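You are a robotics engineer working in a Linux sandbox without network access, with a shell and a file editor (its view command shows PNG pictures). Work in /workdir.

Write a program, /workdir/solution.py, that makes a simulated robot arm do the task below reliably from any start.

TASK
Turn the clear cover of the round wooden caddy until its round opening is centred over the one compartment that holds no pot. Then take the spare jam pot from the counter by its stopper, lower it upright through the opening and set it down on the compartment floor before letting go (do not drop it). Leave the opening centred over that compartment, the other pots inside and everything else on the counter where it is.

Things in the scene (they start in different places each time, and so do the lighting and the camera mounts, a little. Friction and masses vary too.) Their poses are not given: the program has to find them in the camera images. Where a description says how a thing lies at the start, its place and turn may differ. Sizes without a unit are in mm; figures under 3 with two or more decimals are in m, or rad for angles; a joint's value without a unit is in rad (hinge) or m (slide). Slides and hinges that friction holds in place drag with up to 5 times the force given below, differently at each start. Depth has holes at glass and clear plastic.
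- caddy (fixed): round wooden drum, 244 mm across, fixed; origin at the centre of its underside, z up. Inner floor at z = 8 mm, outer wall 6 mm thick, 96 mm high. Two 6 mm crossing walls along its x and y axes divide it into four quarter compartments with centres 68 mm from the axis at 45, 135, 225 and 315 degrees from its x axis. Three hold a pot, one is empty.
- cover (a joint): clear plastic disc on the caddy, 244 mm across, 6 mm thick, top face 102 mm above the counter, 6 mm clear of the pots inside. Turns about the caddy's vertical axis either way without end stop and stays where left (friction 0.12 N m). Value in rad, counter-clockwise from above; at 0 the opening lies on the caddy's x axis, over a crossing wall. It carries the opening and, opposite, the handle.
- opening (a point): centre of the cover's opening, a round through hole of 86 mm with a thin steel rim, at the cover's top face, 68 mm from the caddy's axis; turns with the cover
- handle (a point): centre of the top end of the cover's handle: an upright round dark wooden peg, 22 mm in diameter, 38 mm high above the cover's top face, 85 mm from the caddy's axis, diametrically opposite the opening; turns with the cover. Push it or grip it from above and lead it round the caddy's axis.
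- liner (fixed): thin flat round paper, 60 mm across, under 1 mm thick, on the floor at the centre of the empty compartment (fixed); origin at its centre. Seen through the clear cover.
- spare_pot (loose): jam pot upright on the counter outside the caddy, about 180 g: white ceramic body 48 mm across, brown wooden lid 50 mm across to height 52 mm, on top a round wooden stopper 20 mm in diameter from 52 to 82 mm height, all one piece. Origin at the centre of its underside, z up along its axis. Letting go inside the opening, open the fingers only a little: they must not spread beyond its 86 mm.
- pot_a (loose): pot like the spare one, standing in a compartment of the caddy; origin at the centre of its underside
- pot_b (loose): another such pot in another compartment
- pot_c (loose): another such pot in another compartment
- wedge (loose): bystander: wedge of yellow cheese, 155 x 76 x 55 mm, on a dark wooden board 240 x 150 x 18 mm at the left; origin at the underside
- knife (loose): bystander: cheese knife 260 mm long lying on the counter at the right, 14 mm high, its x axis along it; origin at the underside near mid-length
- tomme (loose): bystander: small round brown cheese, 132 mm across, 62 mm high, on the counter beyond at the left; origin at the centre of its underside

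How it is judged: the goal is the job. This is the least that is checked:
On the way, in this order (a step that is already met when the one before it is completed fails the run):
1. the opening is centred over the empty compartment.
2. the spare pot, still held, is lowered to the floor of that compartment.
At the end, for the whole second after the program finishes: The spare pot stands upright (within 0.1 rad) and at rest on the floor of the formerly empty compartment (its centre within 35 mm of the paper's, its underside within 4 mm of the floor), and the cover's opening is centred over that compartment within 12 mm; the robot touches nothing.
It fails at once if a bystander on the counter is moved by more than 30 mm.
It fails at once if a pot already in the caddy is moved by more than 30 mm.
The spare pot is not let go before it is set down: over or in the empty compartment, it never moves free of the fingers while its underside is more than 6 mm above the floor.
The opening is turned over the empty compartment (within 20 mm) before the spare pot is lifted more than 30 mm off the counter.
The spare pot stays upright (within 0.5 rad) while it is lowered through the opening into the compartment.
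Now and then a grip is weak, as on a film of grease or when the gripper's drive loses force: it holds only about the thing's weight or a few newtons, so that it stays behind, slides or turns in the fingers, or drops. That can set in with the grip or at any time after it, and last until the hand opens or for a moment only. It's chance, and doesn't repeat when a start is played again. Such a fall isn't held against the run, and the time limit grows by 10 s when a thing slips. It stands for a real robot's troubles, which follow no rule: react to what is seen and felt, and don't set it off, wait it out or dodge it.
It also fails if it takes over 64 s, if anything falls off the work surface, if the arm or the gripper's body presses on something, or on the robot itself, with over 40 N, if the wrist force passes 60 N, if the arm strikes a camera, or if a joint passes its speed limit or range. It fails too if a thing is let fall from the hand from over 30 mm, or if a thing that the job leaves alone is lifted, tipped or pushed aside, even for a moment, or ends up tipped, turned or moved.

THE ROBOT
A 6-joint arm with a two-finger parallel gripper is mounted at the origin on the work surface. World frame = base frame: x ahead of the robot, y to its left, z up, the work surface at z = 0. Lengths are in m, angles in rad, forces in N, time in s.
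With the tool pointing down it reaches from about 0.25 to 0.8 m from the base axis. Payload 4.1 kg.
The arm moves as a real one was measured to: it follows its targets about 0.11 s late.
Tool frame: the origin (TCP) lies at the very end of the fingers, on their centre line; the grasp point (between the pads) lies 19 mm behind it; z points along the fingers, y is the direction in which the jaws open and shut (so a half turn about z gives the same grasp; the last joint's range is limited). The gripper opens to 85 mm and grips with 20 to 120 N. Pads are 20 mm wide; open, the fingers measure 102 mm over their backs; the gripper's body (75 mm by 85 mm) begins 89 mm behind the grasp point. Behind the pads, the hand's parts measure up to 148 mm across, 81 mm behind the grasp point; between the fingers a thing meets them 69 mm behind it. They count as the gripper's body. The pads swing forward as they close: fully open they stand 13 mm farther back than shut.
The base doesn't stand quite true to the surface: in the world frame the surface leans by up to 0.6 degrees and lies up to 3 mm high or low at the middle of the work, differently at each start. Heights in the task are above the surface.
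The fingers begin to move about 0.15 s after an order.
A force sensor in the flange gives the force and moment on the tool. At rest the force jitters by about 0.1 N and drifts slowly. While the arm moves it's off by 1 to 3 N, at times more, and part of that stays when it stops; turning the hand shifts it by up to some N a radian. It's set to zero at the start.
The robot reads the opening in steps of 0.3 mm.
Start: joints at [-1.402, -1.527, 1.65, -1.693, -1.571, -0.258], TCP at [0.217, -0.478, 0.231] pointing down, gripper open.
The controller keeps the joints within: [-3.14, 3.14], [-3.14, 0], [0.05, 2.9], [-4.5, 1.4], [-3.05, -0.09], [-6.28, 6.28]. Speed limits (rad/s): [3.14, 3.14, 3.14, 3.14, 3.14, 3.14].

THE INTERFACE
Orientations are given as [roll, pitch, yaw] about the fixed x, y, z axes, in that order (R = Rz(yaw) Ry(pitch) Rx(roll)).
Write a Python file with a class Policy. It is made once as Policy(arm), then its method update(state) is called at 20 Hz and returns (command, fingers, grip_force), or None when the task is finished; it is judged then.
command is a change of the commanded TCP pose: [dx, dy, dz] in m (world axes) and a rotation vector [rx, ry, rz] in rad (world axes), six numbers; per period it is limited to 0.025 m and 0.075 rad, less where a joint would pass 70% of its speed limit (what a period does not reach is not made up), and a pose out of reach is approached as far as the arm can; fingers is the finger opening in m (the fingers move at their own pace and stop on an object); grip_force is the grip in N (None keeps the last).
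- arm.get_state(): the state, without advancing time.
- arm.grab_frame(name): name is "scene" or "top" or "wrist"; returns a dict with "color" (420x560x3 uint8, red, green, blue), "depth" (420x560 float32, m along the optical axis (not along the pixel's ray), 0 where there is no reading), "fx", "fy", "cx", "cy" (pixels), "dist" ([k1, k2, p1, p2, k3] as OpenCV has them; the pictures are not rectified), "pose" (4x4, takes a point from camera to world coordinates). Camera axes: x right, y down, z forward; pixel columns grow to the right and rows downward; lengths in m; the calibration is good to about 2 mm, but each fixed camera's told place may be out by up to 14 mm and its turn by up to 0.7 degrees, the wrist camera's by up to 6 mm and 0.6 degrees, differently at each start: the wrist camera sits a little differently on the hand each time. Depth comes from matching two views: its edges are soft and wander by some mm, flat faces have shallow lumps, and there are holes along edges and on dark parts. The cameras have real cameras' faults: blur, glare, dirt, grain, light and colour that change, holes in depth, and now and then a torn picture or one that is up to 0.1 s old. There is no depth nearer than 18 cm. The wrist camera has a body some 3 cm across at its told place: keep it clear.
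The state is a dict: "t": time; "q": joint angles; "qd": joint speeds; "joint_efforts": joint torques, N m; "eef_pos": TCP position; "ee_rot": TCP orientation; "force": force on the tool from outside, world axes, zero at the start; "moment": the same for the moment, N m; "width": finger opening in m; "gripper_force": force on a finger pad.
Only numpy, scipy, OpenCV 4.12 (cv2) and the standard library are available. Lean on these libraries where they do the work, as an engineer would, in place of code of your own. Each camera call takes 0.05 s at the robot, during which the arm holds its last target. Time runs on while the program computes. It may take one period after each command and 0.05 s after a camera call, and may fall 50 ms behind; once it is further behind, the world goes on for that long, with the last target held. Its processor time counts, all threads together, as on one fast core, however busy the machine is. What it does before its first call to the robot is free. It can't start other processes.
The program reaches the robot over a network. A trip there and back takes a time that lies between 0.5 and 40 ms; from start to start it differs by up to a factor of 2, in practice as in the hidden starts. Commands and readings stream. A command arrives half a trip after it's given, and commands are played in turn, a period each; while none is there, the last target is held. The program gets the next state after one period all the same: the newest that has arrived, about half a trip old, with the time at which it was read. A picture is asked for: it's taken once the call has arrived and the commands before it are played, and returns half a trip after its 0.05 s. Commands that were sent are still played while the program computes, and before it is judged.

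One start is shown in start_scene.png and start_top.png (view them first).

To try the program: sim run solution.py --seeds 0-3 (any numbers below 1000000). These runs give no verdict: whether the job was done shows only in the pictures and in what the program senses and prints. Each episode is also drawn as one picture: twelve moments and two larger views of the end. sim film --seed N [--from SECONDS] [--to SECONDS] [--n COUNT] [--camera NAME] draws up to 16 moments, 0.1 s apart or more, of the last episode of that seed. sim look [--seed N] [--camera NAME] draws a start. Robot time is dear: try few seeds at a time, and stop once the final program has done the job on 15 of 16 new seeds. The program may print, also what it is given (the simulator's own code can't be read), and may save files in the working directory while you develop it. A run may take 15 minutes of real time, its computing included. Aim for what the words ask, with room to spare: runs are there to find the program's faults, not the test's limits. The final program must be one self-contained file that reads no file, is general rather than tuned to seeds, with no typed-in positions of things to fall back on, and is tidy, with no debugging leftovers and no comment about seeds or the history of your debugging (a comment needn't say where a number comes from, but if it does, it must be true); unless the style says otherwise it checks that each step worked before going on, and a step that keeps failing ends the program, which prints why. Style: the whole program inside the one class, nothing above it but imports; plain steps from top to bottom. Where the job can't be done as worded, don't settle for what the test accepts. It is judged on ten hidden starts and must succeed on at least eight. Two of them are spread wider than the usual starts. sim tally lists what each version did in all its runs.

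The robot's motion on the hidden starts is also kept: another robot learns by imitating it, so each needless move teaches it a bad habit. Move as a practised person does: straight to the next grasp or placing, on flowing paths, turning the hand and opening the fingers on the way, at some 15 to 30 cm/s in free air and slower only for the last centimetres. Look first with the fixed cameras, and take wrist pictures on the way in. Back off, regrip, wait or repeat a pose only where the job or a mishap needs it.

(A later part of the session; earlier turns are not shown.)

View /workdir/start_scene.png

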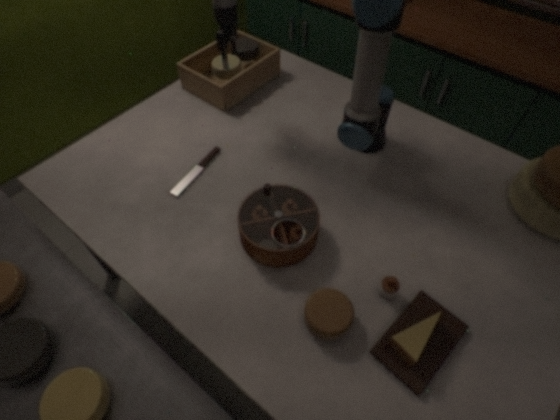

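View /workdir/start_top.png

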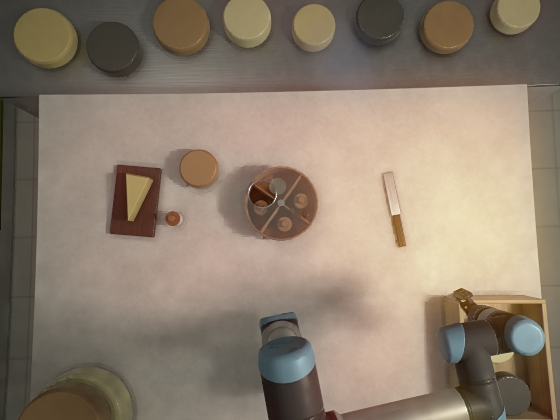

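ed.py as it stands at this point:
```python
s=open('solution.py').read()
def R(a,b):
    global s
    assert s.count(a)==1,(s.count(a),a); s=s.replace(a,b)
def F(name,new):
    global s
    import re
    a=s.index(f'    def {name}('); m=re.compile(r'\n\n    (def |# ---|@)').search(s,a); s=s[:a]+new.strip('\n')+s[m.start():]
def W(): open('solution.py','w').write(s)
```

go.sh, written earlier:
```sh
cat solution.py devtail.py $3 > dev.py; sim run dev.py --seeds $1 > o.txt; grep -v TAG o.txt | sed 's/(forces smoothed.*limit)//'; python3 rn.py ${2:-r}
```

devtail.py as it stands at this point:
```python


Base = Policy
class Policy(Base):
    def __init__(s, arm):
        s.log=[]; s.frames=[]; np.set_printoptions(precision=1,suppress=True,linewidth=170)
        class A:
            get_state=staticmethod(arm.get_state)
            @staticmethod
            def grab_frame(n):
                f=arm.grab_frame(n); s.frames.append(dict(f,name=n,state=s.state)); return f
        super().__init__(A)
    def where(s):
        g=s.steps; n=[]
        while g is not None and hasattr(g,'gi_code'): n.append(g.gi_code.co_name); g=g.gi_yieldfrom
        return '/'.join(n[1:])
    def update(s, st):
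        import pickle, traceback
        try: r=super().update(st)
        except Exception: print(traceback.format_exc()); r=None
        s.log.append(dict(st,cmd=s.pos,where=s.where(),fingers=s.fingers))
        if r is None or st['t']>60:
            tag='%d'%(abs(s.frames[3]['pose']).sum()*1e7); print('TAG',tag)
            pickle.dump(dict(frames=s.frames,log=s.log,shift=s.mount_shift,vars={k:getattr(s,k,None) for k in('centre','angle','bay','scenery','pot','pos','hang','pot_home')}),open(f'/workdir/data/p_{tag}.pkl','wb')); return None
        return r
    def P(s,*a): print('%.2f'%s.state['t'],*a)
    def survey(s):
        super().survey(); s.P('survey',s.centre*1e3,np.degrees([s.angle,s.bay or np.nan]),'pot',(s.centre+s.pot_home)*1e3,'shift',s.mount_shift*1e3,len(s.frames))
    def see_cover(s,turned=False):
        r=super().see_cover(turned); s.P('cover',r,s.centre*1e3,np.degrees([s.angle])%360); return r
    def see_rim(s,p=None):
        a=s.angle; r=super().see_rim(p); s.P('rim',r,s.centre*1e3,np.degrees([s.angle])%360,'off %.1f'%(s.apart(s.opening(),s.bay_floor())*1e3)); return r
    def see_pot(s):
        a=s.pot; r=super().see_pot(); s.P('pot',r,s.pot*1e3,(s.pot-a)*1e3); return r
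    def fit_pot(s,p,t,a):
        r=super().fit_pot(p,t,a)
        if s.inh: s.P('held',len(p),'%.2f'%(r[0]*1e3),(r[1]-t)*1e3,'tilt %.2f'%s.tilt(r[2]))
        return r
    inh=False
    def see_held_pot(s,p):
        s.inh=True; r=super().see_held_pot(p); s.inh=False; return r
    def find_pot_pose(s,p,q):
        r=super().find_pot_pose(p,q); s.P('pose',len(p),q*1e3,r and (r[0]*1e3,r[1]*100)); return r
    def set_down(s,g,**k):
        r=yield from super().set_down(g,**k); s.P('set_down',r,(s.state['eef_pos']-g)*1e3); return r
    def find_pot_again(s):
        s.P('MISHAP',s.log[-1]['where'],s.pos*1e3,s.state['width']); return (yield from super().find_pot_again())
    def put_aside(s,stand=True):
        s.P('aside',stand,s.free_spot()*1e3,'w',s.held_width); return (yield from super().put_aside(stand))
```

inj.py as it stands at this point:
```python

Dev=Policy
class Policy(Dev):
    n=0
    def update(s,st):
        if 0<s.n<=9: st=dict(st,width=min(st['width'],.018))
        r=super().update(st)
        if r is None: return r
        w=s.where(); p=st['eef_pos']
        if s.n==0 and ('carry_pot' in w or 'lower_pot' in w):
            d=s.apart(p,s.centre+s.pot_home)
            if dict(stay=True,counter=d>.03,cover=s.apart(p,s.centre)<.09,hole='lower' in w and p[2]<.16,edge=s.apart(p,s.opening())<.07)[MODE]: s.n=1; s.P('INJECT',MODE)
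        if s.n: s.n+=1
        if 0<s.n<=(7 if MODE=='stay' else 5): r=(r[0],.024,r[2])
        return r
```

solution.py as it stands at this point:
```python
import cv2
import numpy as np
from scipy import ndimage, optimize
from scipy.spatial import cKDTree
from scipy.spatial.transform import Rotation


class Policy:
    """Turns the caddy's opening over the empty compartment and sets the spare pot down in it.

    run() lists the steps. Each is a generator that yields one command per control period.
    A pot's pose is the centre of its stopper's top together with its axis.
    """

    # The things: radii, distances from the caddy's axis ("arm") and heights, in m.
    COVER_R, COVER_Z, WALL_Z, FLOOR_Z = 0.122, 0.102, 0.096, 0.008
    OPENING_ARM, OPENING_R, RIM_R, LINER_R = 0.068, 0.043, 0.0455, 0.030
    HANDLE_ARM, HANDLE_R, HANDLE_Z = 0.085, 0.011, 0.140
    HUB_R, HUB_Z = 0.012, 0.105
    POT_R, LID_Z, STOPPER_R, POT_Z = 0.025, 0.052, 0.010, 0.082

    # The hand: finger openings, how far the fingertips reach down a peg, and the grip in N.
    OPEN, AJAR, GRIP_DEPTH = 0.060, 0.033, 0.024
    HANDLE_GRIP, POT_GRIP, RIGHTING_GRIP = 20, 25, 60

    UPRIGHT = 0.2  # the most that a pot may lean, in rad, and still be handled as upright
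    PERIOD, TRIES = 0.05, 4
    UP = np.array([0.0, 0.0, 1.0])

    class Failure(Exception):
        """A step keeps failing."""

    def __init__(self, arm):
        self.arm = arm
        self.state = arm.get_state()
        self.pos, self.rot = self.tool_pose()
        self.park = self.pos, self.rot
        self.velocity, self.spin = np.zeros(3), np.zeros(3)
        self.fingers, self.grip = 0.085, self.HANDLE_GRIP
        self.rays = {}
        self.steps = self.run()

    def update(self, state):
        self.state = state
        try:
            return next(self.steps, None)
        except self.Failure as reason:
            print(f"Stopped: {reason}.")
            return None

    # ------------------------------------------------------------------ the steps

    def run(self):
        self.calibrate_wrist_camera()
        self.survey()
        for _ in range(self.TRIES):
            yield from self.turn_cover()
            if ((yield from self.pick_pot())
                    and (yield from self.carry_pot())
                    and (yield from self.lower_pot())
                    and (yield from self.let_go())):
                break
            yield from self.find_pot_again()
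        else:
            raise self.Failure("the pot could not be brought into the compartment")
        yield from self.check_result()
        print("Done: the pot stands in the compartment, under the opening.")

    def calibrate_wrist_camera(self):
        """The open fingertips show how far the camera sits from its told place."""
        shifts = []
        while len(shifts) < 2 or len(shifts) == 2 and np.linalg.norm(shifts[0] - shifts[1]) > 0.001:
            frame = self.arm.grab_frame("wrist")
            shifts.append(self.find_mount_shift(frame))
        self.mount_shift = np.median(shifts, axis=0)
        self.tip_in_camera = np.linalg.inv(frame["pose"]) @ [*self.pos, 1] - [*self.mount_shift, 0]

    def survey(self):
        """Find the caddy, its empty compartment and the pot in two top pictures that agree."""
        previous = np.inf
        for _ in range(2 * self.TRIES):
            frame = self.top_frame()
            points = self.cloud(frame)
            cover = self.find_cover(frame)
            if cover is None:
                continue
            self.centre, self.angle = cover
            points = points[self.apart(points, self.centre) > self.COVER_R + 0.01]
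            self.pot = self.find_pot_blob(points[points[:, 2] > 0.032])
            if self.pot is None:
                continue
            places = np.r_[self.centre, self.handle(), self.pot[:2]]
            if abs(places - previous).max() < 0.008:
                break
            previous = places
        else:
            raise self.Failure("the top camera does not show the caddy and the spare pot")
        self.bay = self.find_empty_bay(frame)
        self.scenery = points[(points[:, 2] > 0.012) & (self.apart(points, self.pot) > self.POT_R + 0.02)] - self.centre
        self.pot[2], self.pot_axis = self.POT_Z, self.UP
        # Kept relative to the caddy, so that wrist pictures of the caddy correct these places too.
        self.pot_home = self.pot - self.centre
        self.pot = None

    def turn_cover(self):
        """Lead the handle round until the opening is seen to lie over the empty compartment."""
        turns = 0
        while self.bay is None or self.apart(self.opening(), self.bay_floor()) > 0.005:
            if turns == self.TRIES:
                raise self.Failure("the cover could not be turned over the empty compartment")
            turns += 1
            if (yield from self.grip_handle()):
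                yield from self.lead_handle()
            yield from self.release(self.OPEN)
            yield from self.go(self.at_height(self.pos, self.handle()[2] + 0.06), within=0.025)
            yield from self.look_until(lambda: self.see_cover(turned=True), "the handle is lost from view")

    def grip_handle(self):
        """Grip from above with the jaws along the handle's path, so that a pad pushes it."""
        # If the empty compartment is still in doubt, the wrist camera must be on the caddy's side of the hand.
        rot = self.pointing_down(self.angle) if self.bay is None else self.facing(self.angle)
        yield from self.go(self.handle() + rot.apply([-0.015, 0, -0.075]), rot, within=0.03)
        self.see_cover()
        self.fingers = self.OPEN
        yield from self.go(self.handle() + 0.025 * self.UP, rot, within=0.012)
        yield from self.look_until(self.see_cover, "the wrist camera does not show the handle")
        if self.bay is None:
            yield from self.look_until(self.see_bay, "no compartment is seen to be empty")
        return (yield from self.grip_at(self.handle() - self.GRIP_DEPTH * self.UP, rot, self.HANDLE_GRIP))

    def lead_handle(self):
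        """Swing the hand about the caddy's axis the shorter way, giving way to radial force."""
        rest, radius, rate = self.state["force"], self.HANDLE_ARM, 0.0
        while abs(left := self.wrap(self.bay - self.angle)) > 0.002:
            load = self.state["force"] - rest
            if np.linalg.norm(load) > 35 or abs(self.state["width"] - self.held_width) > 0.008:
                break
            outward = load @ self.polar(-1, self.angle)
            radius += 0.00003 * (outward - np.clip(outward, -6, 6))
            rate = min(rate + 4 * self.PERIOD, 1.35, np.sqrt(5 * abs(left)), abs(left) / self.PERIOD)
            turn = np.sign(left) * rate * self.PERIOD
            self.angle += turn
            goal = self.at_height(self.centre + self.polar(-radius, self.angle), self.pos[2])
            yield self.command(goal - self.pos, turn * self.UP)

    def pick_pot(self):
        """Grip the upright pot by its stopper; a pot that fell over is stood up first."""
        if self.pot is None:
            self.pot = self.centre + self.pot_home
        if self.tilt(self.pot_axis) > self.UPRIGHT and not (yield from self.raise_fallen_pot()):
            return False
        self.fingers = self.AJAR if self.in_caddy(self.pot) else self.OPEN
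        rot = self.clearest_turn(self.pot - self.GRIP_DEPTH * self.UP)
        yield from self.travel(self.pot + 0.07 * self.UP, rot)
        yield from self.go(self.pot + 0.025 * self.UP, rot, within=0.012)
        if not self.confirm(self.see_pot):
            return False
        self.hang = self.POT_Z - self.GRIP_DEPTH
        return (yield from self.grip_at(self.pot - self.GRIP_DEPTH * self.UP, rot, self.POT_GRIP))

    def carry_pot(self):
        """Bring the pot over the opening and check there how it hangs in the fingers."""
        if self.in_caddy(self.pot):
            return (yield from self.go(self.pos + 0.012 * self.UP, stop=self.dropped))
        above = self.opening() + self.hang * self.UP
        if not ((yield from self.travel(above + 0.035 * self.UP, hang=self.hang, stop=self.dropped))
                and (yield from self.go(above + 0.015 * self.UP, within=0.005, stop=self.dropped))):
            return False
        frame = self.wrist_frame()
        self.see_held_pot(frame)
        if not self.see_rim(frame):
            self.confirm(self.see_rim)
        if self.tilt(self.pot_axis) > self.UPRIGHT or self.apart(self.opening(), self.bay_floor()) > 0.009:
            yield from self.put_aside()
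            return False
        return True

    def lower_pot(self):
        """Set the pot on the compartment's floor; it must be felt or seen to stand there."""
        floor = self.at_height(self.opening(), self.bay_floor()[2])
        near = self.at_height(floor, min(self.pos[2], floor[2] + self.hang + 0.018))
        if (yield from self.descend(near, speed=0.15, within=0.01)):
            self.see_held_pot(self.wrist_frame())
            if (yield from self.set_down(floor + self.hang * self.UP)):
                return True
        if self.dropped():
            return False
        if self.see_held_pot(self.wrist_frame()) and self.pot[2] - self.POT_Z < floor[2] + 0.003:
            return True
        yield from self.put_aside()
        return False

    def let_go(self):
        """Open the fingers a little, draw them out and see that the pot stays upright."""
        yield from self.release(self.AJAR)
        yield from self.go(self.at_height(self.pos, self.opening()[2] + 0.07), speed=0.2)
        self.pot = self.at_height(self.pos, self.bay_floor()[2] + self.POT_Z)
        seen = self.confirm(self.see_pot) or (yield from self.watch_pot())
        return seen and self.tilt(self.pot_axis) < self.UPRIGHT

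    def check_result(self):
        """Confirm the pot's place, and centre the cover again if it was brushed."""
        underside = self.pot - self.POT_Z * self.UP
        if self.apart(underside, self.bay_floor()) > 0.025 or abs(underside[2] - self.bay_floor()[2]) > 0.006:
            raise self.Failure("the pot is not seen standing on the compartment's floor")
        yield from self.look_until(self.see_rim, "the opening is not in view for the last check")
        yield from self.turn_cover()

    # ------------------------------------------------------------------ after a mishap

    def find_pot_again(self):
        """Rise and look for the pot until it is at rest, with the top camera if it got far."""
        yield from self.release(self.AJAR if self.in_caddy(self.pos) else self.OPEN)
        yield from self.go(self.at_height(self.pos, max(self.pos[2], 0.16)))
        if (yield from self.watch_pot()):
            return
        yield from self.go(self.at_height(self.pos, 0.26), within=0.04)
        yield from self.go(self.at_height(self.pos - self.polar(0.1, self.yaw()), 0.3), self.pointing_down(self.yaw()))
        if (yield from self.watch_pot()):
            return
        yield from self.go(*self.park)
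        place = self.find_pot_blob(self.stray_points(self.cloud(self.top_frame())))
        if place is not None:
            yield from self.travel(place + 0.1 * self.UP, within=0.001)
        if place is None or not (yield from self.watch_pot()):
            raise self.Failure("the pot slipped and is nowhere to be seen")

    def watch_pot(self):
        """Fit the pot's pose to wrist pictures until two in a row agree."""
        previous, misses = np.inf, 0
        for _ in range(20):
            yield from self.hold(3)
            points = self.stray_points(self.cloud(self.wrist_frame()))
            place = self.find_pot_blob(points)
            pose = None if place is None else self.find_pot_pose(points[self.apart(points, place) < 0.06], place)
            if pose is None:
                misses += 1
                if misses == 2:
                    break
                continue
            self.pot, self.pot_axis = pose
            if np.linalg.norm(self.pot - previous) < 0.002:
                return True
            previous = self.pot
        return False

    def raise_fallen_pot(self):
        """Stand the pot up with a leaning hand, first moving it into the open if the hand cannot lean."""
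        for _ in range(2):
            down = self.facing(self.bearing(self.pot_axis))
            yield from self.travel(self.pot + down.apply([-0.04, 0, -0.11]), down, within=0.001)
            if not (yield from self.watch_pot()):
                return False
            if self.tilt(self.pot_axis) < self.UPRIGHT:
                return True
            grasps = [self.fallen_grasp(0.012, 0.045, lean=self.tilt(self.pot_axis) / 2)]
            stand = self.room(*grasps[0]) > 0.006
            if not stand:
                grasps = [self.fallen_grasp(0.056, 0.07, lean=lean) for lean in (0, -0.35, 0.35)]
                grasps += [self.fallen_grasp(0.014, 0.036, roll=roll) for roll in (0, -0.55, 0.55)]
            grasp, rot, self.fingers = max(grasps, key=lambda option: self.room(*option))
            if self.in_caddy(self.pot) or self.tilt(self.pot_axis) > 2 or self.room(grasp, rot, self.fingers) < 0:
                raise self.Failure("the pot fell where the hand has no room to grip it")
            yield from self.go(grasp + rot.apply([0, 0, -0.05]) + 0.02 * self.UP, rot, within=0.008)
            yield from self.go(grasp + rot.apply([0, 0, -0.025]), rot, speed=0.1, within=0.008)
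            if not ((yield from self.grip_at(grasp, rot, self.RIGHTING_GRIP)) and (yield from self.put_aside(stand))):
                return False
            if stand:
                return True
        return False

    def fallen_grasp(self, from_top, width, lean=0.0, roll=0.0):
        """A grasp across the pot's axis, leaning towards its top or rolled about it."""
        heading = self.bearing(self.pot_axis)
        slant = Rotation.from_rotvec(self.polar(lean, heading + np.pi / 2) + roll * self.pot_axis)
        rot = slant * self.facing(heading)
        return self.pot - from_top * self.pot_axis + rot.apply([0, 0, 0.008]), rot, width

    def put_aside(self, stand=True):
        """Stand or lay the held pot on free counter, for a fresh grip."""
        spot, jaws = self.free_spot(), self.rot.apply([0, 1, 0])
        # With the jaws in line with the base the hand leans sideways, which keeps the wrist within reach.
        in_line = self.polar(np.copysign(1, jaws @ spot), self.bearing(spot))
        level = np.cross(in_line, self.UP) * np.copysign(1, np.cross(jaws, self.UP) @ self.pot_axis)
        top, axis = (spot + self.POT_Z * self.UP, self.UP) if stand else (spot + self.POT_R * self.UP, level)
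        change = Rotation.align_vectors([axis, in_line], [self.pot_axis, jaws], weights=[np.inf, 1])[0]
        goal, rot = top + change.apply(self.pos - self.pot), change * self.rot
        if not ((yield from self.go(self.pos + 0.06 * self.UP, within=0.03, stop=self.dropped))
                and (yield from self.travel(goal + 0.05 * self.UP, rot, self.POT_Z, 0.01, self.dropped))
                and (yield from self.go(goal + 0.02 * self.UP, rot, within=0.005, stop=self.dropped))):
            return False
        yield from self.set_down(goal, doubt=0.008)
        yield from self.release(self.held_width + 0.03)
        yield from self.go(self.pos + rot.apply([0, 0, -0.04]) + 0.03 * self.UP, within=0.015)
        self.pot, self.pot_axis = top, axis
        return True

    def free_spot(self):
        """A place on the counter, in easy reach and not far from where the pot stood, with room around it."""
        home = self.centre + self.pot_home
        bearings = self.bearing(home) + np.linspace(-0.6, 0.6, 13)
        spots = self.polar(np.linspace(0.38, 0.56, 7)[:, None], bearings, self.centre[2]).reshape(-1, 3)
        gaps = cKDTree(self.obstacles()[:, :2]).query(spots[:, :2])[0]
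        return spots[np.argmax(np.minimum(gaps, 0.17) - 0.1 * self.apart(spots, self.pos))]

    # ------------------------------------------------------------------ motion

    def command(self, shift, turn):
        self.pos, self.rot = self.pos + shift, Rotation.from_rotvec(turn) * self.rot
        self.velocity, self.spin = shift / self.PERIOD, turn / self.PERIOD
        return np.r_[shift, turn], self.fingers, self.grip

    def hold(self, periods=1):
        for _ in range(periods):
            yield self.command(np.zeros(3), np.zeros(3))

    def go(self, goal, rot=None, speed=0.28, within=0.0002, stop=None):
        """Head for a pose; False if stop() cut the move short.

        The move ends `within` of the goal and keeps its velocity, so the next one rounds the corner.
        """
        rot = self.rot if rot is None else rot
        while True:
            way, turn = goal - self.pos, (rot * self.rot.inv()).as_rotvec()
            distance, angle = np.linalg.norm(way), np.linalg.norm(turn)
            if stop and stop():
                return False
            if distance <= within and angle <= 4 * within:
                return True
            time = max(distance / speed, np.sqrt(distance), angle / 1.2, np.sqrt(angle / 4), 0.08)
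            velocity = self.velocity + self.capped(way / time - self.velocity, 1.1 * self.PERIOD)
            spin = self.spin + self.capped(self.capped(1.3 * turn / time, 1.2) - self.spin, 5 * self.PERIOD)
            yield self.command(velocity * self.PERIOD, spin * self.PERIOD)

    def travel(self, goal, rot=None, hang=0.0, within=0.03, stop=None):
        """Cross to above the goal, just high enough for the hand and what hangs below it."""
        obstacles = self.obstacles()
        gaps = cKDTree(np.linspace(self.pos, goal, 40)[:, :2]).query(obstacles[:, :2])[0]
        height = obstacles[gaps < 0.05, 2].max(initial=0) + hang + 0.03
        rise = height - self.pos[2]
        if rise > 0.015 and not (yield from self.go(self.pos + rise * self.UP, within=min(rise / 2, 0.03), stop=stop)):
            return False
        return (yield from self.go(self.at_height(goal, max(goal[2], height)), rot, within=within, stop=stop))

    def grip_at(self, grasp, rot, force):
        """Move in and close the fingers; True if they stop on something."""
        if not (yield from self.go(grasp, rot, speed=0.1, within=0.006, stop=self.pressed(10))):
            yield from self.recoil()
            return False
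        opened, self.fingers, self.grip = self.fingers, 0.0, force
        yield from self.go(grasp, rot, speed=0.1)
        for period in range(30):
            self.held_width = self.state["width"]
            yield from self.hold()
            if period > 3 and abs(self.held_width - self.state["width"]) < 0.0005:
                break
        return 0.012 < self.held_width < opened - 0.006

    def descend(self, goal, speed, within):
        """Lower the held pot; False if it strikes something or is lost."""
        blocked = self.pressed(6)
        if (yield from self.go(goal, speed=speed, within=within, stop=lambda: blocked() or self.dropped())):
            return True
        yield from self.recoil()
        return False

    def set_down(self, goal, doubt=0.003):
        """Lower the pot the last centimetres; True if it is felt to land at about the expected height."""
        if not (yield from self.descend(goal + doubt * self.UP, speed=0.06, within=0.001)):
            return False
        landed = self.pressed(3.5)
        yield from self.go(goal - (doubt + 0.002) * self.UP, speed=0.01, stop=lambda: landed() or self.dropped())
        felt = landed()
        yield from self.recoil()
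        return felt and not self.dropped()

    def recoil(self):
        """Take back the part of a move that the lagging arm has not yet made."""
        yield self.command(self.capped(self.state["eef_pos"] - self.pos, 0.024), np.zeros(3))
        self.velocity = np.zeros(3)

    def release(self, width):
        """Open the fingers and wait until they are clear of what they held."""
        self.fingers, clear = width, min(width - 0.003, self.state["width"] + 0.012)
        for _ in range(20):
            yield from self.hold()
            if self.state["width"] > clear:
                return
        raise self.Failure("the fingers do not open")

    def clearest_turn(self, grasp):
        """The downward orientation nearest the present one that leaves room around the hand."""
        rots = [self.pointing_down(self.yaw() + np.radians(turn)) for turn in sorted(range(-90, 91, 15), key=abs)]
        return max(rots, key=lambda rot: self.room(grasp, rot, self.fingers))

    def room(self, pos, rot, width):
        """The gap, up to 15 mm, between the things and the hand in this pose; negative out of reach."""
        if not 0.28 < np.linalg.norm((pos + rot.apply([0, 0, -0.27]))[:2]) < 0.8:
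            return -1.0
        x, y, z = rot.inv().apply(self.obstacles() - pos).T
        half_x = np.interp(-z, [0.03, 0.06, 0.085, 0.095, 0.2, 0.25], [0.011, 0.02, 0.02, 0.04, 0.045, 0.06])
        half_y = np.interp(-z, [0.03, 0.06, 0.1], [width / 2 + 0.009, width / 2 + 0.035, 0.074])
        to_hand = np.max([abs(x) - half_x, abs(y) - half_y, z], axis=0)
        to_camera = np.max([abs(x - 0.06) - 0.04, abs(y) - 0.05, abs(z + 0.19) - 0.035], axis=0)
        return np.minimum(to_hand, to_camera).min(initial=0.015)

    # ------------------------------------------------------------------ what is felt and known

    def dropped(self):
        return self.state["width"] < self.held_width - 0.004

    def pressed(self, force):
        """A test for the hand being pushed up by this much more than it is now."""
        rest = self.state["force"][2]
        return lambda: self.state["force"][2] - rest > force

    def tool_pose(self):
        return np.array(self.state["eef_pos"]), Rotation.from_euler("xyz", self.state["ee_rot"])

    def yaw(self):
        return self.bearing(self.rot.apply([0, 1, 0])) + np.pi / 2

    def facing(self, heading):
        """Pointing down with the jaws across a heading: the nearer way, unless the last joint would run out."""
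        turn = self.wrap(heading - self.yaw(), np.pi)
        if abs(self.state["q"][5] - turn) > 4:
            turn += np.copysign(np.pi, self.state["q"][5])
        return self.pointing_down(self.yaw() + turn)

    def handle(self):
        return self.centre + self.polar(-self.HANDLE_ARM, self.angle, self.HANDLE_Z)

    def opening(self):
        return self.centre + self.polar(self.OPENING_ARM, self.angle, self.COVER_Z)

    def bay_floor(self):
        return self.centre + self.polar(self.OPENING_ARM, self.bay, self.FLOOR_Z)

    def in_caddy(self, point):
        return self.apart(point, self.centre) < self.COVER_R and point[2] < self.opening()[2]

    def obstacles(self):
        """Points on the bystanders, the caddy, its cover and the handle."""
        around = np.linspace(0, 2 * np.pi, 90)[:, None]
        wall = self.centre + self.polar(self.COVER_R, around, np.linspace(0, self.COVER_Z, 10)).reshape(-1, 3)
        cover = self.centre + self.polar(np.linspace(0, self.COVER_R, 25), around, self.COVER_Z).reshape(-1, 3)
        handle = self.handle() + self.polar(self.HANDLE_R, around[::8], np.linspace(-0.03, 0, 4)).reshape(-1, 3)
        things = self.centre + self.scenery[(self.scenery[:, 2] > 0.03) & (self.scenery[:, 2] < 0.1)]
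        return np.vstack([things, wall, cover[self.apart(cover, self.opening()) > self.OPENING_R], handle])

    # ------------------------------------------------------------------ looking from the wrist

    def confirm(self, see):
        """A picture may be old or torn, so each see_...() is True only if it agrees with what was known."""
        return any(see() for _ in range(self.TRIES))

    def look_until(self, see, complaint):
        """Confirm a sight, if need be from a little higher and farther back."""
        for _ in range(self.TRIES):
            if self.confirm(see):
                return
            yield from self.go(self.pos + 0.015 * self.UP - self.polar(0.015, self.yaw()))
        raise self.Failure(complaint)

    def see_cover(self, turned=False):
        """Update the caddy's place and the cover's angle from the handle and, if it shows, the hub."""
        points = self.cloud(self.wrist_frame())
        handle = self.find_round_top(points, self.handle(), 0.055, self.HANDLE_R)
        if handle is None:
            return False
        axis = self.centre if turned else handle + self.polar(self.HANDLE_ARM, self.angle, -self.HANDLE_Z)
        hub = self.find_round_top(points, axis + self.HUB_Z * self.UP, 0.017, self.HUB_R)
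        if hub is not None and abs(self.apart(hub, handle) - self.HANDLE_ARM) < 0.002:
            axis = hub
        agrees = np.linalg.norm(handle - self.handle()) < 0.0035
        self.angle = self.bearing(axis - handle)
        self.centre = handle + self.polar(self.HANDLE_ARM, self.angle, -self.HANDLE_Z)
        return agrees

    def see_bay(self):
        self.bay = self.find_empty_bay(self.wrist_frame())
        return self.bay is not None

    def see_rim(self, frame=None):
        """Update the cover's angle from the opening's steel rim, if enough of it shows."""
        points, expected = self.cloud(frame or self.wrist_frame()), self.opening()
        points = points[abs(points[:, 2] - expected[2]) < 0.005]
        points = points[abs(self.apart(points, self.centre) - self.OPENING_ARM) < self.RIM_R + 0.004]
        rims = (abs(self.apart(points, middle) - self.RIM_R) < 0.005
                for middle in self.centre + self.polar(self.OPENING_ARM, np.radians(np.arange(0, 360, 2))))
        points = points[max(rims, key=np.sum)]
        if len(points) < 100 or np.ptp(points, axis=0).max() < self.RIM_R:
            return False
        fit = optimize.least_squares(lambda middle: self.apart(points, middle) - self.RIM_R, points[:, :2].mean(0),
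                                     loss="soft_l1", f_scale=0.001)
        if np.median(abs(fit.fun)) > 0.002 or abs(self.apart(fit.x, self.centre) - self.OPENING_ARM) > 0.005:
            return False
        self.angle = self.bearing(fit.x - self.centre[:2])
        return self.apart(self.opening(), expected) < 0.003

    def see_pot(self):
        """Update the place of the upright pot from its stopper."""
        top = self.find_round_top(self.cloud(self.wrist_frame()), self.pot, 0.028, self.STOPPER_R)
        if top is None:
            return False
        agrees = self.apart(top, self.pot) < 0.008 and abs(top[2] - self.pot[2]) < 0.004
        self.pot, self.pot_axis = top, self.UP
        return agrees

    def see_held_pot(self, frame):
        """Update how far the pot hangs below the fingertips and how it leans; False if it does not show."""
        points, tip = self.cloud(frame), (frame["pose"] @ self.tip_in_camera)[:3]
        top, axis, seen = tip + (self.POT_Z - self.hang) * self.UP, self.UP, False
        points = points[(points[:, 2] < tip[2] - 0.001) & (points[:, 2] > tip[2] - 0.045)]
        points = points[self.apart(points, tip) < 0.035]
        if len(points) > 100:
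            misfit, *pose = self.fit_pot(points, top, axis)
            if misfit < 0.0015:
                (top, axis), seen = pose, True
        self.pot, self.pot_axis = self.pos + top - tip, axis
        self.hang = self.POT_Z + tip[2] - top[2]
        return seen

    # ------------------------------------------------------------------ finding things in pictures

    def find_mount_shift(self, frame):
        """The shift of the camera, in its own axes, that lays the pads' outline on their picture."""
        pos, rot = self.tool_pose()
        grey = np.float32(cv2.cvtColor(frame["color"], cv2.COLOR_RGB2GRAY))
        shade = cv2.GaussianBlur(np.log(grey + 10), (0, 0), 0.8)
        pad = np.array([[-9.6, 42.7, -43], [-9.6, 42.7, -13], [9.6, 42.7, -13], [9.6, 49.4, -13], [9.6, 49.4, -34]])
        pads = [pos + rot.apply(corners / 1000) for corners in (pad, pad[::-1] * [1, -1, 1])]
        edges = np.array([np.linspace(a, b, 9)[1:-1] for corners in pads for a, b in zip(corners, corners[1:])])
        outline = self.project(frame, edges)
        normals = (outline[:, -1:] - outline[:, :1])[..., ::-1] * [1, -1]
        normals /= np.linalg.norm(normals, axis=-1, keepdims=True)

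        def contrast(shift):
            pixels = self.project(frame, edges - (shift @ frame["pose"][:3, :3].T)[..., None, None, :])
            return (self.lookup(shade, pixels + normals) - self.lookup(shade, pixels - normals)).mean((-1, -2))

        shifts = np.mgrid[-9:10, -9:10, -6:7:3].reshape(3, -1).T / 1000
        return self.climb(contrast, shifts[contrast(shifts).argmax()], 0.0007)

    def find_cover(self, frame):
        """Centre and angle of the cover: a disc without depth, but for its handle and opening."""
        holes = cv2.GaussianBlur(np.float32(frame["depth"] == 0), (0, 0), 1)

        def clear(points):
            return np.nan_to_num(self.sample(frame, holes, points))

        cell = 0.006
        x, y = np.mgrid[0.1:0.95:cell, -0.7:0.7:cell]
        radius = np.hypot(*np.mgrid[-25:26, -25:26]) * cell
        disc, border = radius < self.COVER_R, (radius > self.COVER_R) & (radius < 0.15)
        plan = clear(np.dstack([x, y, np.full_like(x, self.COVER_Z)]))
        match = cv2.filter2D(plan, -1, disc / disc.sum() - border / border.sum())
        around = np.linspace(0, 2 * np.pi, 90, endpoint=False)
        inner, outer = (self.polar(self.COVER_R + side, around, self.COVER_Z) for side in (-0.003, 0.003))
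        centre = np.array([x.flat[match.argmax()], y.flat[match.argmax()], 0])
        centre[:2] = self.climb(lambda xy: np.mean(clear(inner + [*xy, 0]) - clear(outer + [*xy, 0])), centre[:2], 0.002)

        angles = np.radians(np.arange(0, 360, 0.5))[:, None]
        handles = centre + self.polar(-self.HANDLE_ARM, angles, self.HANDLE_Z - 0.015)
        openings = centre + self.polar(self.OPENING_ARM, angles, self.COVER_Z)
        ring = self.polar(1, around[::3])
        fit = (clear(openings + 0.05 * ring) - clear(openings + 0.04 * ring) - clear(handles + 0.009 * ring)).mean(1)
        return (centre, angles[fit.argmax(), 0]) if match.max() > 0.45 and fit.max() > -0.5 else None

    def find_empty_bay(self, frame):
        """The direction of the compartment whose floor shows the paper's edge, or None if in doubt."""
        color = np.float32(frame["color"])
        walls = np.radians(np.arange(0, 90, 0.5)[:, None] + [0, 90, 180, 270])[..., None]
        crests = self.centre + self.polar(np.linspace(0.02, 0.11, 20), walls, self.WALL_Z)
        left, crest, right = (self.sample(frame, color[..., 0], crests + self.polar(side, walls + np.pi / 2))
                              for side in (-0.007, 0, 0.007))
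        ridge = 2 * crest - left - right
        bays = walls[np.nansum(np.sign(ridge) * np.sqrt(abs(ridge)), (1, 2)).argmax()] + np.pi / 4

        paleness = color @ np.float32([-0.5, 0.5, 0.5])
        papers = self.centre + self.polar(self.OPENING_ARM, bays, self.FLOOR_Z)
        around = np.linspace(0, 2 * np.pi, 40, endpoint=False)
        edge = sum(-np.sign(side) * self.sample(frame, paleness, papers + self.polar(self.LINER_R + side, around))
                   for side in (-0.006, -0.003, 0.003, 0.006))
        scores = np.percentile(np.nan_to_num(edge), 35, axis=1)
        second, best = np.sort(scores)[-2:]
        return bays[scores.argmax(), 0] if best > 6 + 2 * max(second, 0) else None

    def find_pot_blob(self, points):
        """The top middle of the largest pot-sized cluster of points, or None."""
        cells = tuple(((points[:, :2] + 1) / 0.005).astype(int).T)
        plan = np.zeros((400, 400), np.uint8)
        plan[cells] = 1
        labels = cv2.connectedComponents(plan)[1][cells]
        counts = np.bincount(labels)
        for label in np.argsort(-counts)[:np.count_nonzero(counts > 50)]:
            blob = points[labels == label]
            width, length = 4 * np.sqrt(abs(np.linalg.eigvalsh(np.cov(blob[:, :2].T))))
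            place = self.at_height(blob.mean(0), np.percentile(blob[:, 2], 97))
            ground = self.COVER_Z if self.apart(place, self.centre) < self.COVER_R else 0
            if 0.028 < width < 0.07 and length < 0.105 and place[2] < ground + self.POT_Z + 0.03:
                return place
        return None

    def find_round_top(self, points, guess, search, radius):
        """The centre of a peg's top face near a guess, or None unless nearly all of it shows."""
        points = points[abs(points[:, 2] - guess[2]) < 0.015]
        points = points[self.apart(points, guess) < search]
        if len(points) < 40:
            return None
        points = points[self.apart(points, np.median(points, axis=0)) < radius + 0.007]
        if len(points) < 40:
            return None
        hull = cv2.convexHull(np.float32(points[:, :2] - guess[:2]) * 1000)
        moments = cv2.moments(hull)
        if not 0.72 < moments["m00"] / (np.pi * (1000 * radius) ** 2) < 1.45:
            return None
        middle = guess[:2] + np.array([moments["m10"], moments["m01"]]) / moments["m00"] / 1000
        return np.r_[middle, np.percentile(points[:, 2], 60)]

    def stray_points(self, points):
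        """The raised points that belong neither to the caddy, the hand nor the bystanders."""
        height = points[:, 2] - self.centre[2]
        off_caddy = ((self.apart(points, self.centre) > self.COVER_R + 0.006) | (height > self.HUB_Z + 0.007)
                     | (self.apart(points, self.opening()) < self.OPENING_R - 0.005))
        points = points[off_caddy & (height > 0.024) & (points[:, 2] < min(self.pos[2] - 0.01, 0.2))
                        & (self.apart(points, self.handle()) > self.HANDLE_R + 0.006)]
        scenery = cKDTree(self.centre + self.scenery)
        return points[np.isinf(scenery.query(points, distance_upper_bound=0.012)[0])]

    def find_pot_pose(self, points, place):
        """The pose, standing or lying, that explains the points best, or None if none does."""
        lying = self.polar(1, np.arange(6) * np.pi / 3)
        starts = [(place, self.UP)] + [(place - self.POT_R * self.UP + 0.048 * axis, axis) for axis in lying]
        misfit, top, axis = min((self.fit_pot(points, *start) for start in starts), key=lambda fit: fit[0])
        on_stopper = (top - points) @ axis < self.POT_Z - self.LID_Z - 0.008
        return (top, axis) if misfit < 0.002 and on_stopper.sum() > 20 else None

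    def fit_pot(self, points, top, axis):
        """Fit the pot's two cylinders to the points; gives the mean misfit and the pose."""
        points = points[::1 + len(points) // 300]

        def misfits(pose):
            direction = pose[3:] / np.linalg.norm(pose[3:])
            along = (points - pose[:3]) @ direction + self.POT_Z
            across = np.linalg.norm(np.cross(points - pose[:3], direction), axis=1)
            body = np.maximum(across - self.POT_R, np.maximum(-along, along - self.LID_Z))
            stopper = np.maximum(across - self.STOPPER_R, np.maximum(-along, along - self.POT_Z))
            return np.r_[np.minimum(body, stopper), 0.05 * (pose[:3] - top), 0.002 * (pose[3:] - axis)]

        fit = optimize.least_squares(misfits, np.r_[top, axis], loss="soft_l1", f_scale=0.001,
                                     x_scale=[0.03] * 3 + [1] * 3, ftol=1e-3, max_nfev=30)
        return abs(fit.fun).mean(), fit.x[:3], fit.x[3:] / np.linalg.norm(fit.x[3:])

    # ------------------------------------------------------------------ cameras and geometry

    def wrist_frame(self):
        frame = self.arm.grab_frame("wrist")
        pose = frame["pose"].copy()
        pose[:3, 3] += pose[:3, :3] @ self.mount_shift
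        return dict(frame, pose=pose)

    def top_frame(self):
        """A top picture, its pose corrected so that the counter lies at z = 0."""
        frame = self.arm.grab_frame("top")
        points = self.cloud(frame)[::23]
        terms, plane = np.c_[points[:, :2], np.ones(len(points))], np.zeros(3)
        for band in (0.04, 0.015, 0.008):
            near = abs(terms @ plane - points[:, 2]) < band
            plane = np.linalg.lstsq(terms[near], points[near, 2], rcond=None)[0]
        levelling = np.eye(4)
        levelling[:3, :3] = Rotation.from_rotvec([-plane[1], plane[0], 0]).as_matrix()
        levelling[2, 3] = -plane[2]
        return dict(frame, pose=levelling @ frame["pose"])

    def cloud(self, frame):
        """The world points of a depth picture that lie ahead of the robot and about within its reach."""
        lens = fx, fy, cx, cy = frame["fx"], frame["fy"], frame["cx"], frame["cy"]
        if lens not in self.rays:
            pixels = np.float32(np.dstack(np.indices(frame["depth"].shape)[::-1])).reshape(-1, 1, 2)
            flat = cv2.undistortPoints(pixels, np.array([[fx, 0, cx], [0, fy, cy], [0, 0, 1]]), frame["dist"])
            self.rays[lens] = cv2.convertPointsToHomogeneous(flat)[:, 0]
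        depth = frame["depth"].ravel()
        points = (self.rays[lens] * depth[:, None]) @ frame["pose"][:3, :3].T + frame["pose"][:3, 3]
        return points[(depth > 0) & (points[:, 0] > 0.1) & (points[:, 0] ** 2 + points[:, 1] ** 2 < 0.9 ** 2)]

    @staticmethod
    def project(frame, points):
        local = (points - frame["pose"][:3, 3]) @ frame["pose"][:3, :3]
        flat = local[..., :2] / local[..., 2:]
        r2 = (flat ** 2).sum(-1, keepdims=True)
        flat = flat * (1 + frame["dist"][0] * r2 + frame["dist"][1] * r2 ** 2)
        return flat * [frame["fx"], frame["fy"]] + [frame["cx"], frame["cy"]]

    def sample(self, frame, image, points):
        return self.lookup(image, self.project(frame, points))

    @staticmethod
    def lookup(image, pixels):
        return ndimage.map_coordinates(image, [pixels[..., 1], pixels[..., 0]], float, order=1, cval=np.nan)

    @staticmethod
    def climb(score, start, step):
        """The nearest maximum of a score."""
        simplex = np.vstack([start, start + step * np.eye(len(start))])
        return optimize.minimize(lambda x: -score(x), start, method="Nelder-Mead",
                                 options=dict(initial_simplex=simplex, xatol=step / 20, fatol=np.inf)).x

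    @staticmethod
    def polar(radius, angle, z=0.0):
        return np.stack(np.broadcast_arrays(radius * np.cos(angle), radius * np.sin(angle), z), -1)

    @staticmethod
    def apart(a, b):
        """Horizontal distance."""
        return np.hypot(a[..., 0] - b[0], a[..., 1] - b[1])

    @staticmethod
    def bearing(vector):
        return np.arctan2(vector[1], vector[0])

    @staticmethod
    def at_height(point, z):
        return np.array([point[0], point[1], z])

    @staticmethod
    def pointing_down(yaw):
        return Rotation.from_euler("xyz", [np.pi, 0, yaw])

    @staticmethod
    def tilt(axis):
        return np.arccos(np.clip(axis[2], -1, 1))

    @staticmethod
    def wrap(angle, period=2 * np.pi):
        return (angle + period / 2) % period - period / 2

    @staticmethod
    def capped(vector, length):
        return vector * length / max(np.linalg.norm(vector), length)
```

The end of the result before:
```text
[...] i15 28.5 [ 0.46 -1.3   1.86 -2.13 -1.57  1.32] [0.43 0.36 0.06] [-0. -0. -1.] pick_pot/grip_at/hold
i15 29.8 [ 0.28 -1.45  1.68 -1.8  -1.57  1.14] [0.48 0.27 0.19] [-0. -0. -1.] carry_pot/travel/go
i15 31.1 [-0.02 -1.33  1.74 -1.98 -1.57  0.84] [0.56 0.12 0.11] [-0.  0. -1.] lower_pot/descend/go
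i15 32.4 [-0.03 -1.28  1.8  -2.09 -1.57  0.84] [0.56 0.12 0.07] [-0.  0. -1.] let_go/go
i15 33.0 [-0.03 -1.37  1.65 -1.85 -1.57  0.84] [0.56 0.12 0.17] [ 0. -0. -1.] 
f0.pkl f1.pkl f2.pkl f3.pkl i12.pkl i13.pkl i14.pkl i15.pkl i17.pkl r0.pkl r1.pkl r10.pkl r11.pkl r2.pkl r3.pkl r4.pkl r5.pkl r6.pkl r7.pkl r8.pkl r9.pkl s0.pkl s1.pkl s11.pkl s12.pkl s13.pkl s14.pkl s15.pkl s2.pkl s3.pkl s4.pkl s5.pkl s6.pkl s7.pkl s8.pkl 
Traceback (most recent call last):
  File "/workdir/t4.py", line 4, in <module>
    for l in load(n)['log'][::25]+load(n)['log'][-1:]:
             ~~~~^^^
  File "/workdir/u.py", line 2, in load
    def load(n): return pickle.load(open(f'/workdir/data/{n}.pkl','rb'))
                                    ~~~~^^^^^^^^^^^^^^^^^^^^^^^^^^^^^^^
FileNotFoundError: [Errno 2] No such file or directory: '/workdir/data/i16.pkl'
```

```bash
cd /workdir; python3 - <<'E'
from ed import *
F('facing','''
    def facing(self, heading, then=0.0):
        """Pointing down with the jaws across a heading.

        Of the two ways it is the nearer, unless that and a turn to follow would wind the last joint too far.
        """
        turns = self.wrap(heading - self.yaw() + np.array([0, np.pi]))
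        overwound = np.maximum(abs(self.state["q"][5] - turns - then) - 3.3, 0)
        return self.pointing_down(self.yaw() + turns[np.argmin(abs(turns) + 4 * overwound)])
''')
R('''        # If the empty compartment is still in doubt, the wrist camera must be on the caddy's side of the hand.
        rot = self.pointing_down(self.angle) if self.bay is None else self.facing(self.angle)
''','''        if self.bay is None:
            rot = self.pointing_down(self.angle)  # puts the wrist camera over the compartments
        else:
            base_swing = self.bearing(self.centre) - self.bearing(self.pos)
            rot = self.facing(self.angle, then=self.wrap(self.bay - self.angle) - base_swing)
''')
R('''        rots = [self.pointing_down(self.yaw() + np.radians(turn)) for turn in sorted(range(-90, 91, 15), key=abs)]
        return max(rots, key=lambda rot: self.room(grasp, rot, self.fingers))
''','''        best, most = None, -np.inf
        for turn in np.radians(sorted(range(-165, 166, 15), key=abs)):
            if most < self.ROOM and abs(self.state["q"][5] - turn) < 4.7:
                rot = self.pointing_down(self.yaw() + turn)
                room = self.room(grasp, rot, self.fingers)
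                if room > most + 0.001:
                    best, most = rot, room
        return best
''')
R("The gap, up to 15 mm, between","The gap, up to ROOM, between")
R("min(initial=0.015)","min(initial=self.ROOM)")
R("    PERIOD, TRIES","    ROOM = 0.015  # the gap wanted between the hand and other things\n    PERIOD, TRIES")
R("self.park = self.pos, self.rot","self.park = self.pos")
R("self.go(*self.park)","self.go(self.park)")
R('''        try:
            return next''','''        try:
            if np.linalg.norm(self.pos - state["eef_pos"]) > 0.09:
                raise self.Failure("the arm does not follow its commands")
            return next''')
R('''            grasps = [self.fallen_grasp(0.012, 0.045, lean=self.tilt(self.pot_axis) / 2)]
            stand = self.room(*grasps[0]) > 0.006
''','''            grasps = [self.fallen_grasp(0.012, 0.045, lean=share * self.tilt(self.pot_axis)) for share in (0.5, 0.38)]
            stand = any(self.room(*option) > 0.006 for option in grasps)
''')
R("np.minimum(gaps, 0.17)","np.minimum(gaps, 0.21)")
W()
E
python3 - <<'E'
s=open('/workdir/devtail.py').read()
s=s.replace("print('TAG',tag)","print('TAG',tag); q=[l['q'][5] for l in s.log]; print('q6 %.1f..%.1f lag %.0f'%(min(q),max(q),1e3*max(np.linalg.norm(a['cmd']-b['eef_pos']) for a,b in zip(s.log,s.log[1:]))))")
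open('/workdir/devtail.py','w').write(s)
E
bash go.sh 16 i i.py | grep -v 'cover \|survey'
sed -i 's/cover=s.apart(p,s.centre)<.09/cover=s.apart(p,s.centre)<.15/' inj.py; (cat inj.py; echo "MODE='cover'") > i.py; bash go.sh 18-20 i i.py | grep -v 'cover \|survey'
```

```text
seed 16: ran (27.82 s, 0.05 s of it while the program computed)
  peaks : {'wrist_N': 8.94, 'joint_speed': 0.56}
  printed:
    6.97 pot True [385.1 334.5  83.2] [-2.1  6.5 -0.9]
    9.12 INJECT counter
    9.57 MISHAP carry_pot/travel/go [471.7 151.8 229.1] 0.011822000000000001
    10.07 pose 1667 [553.5 175.6  51.2] (array([603.7, 192.4,  26.4]), array([96.6, 25.8,  2.1]))
    10.28 pose 1641 [556.4 167.8  50.7] (array([605.6, 184.7,  27.4]), array([96. , 27.6,  4.2]))
    10.50 pose 1657 [558.4 161.8  51. ] (array([608.2, 177.4,  27.1]), array([96.5, 25.9,  3.3]))
    10.72 pose 1690 [559.  157.1  51.1] (array([608.7, 171.9,  26.5]), array([97.1, 23.9,  2.3]))
    10.93 pose 1701 [559.4 154.8  50.9] (array([609.3, 169.3,  26.8]), array([97.2, 23.5,  2.8]))
    11.13 pose 1727 [559.6 154.2  50.9] (array([608.8, 168.6,  26.7]), array([97.1, 23.8,  3. ]))
    12.84 pose 3367 [562.3 157.9  51.2] (array([610.7, 170. ,  27.5]), array([96.8, 24.9,  4.2]))
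    13.06 pose 3369 [562.8 157.7  51.1] (array([611.4, 169.5,  26.9]), array([97.1, 23.6,  3.1]))
    14.88 aside True [387.2 266.5   2. ] w 0.014906
    18.32 set_down True [0.3 0.1 2.3]
    20.12 pot True [386.5 266.5  83.6] [-0.6  0.1 -0.4]
    23.78 held 1902 0.50 [-0.9  1.  -4.2] tilt 0.02
    23.78 rim True [570.5 -16.6   2. ] [281.9] off 1.7
    24.39 held 1917 0.49 [-1.1  0.8  0.1] tilt 0.02
    25.30 set_down True [0.3 0.  0.9]
    26.35 pot True [584.9 -82.4  92.6] [0.4 0.8 0.6]
    26.35 rim True [570.5 -16.6   2. ] [282.] off 1.7
    Done: the pot stands in the compartment, under the opening.
    q6 -0.3..5.2 lag 32
seed 16 drawn, picture: /workdir/pics/film_41_16.png
1 run
seed 18: ran (17.8 s)
  peaks : {'wrist_N': 14.7, 'joint_speed': 0.39}
  printed:
    8.81 pot True [500.2 272.3  83.4] [1.2 1.7 0.4]
    11.47 INJECT cover
    11.82 rim True [ 513.7 -103.2    1. ] [88.3] off 1.0
    11.98 MISHAP lower_pot/descend/recoil [516.4 -32.  178.7] 0.001799
    12.43 pose 1496 [519.4 -22.1  92.3] (array([520.9, -12.9,  91.6]), array([ -1.4,   0.6, 100. ]))
    12.64 pose 1504 [519.1 -21.2  92. ] (array([520.5, -13.2,  91.7]), array([ -0. ,  -1.9, 100. ]))
    13.11 pot True [520.5 -14.   91.2] [ 0.  -0.8 -0.5]
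    14.57 held 1867 0.53 [ 0.   1.6 -0.1] tilt 0.01
    15.33 set_down True [0.3 0.  0.5]
    16.38 pot True [515.  -33.3  91.3] [-0.7  1.8  0.3]
    16.38 rim True [ 513.7 -103.2    1. ] [88.3] off 0.9
    Done: the pot stands in the compartment, under the opening.
    q6 -1.4..1.9 lag 32
seed 19: ran (15.78 s)
  peaks : {'wrist_N': 14.44, 'joint_speed': 0.35}
  printed:
    7.26 pot True [396.6 188.   81. ] [-0.1  2.   0.1]
    9.52 INJECT cover
    9.82 rim True [554.4  -9.1  -1.1] [144.1] off 1.9
    10.03 MISHAP lower_pot/descend/recoil [498.8  34.7 176.4] 0.001799
    10.48 pose 1452 [490.2  34.2  89.4] (array([483.3,  39.8,  88.8]), array([ -1.5,  -0.3, 100. ]))
    10.69 pose 1506 [489.1  34.4  89.4] (array([483.6,  39.8,  89. ]), array([  0.8,  -0.2, 100. ]))
    11.15 pot True [484.8  38.7  88.7] [ 1.2 -1.2 -0.2]
    12.56 held 1750 0.62 [-1.8  1.4 -0.5] tilt 0.01
    13.32 set_down True [-0.1  0.1  0.2]
    14.37 pot True [496.7  32.   88.5] [-2.1  1.1 -0.4]
    14.37 rim True [554.4  -9.1  -1.1] [144.1] off 1.9
    Done: the pot stands in the compartment, under the opening.
    q6 -0.4..0.8 lag 32
seed 20: ran (20.45 s, 0.05 s of it while the program computed)
  peaks : {'wrist_N': 11.48, 'joint_speed': 0.5}
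  printed:
    8.41 pot False [359.6 400.4  78. ] [ 2.3  3.1 -4.6]
    8.41 pot True [360.1 401.2  77.9] [ 0.5  0.7 -0.1]
    11.93 INJECT cover
    12.38 MISHAP carry_pot/go [ 466.  -144.4  188.4] 0.011822000000000001
    12.88 pose 1083 [ 462.  -175.5   91.6] (array([ 464.1, -183.7,   90.8]), array([ -1. ,   0.1, 100. ]))
    13.08 pose 1103 [ 462.6 -175.5   91.7] (array([ 464.9, -182.6,   90.7]), array([ -1. ,   0.3, 100. ]))
    14.35 pot False [ 464.9 -182.6   90.7] [0. 0. 0.]
    14.35 pot False [ 464.9 -182.6   90.7] [0. 0. 0.]
    14.35 pot False [ 464.9 -182.6   90.7] [0. 0. 0.]
    14.35 pot False [ 464.9 -182.6   90.7] [0. 0. 0.]
    14.35 MISHAP pick_pot/go [ 464.9 -182.3  122.9] 0.032896
    15.43 pose 771 [ 463.9 -175.5   91.5] (array([ 463.5, -180.8,   90.7]), array([ -0.3,  -1. , 100. ]))
    15.63 pose 766 [ 464.1 -175.7   91.5] (array([ 462.7, -180.4,   90.6]), array([ -1.3,  -2. , 100. ]))
    16.00 pot False [ 462.7 -180.4   90.6] [0. 0. 0.]
    16.00 pot False [ 462.7 -180.4   90.6] [0. 0. 0.]
    16.00 pot False [ 462.7 -180.4   90.6] [0. 0. 0.]
    16.00 pot False [ 462.7 -180.4   90.6] [0. 0. 0.]
    16.00 MISHAP pick_pot/go [ 463.  -180.7  122.5] 0.040349
    17.12 pose 756 [ 463.8 -176.1   91.5] (array([ 463. , -181.6,   90.6]), array([-2.6, -2.3, 99.9]))
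    17.33 pose 767 [ 464.3 -176.1   91.5] (array([ 463.3, -181.8,   90.7]), array([ -1.8,  -1.7, 100. ]))
    17.70 pot False [ 463.3 -181.8   90.7] [0. 0. 0.]
    17.70 pot False [ 463.3 -181.8   90.7] [0. 0. 0.]
    17.70 pot False [ 463.3 -181.8   90.7] [0. 0. 0.]
    17.70 pot False [ 463.3 -181.8   90.7] [0. 0. 0.]
    17.70 MISHAP pick_pot/go [ 463.3 -181.7  122.5] 0.040349
    18.82 pose 743 [ 464.  -176.4   91.6] (array([ 462.1, -181.6,   90.7]), array([ -1.6,  -0.4, 100. ]))
    19.03 pose 751 [ 463.9 -175.8   91.5] (array([ 463.6, -181.1,   90.7]), array([ -0.5,  -0.5, 100. ]))
    Stopped: the pot could not be brought into the compartment.
    q6 -0.4..3.3 lag 32
seed 18 drawn, picture: /workdir/pics/film_44_18.png
seed 19 drawn, picture: /workdir/pics/film_44_19.png
seed 20 drawn, picture: /workdir/pics/film_44_20.png
3 run
```

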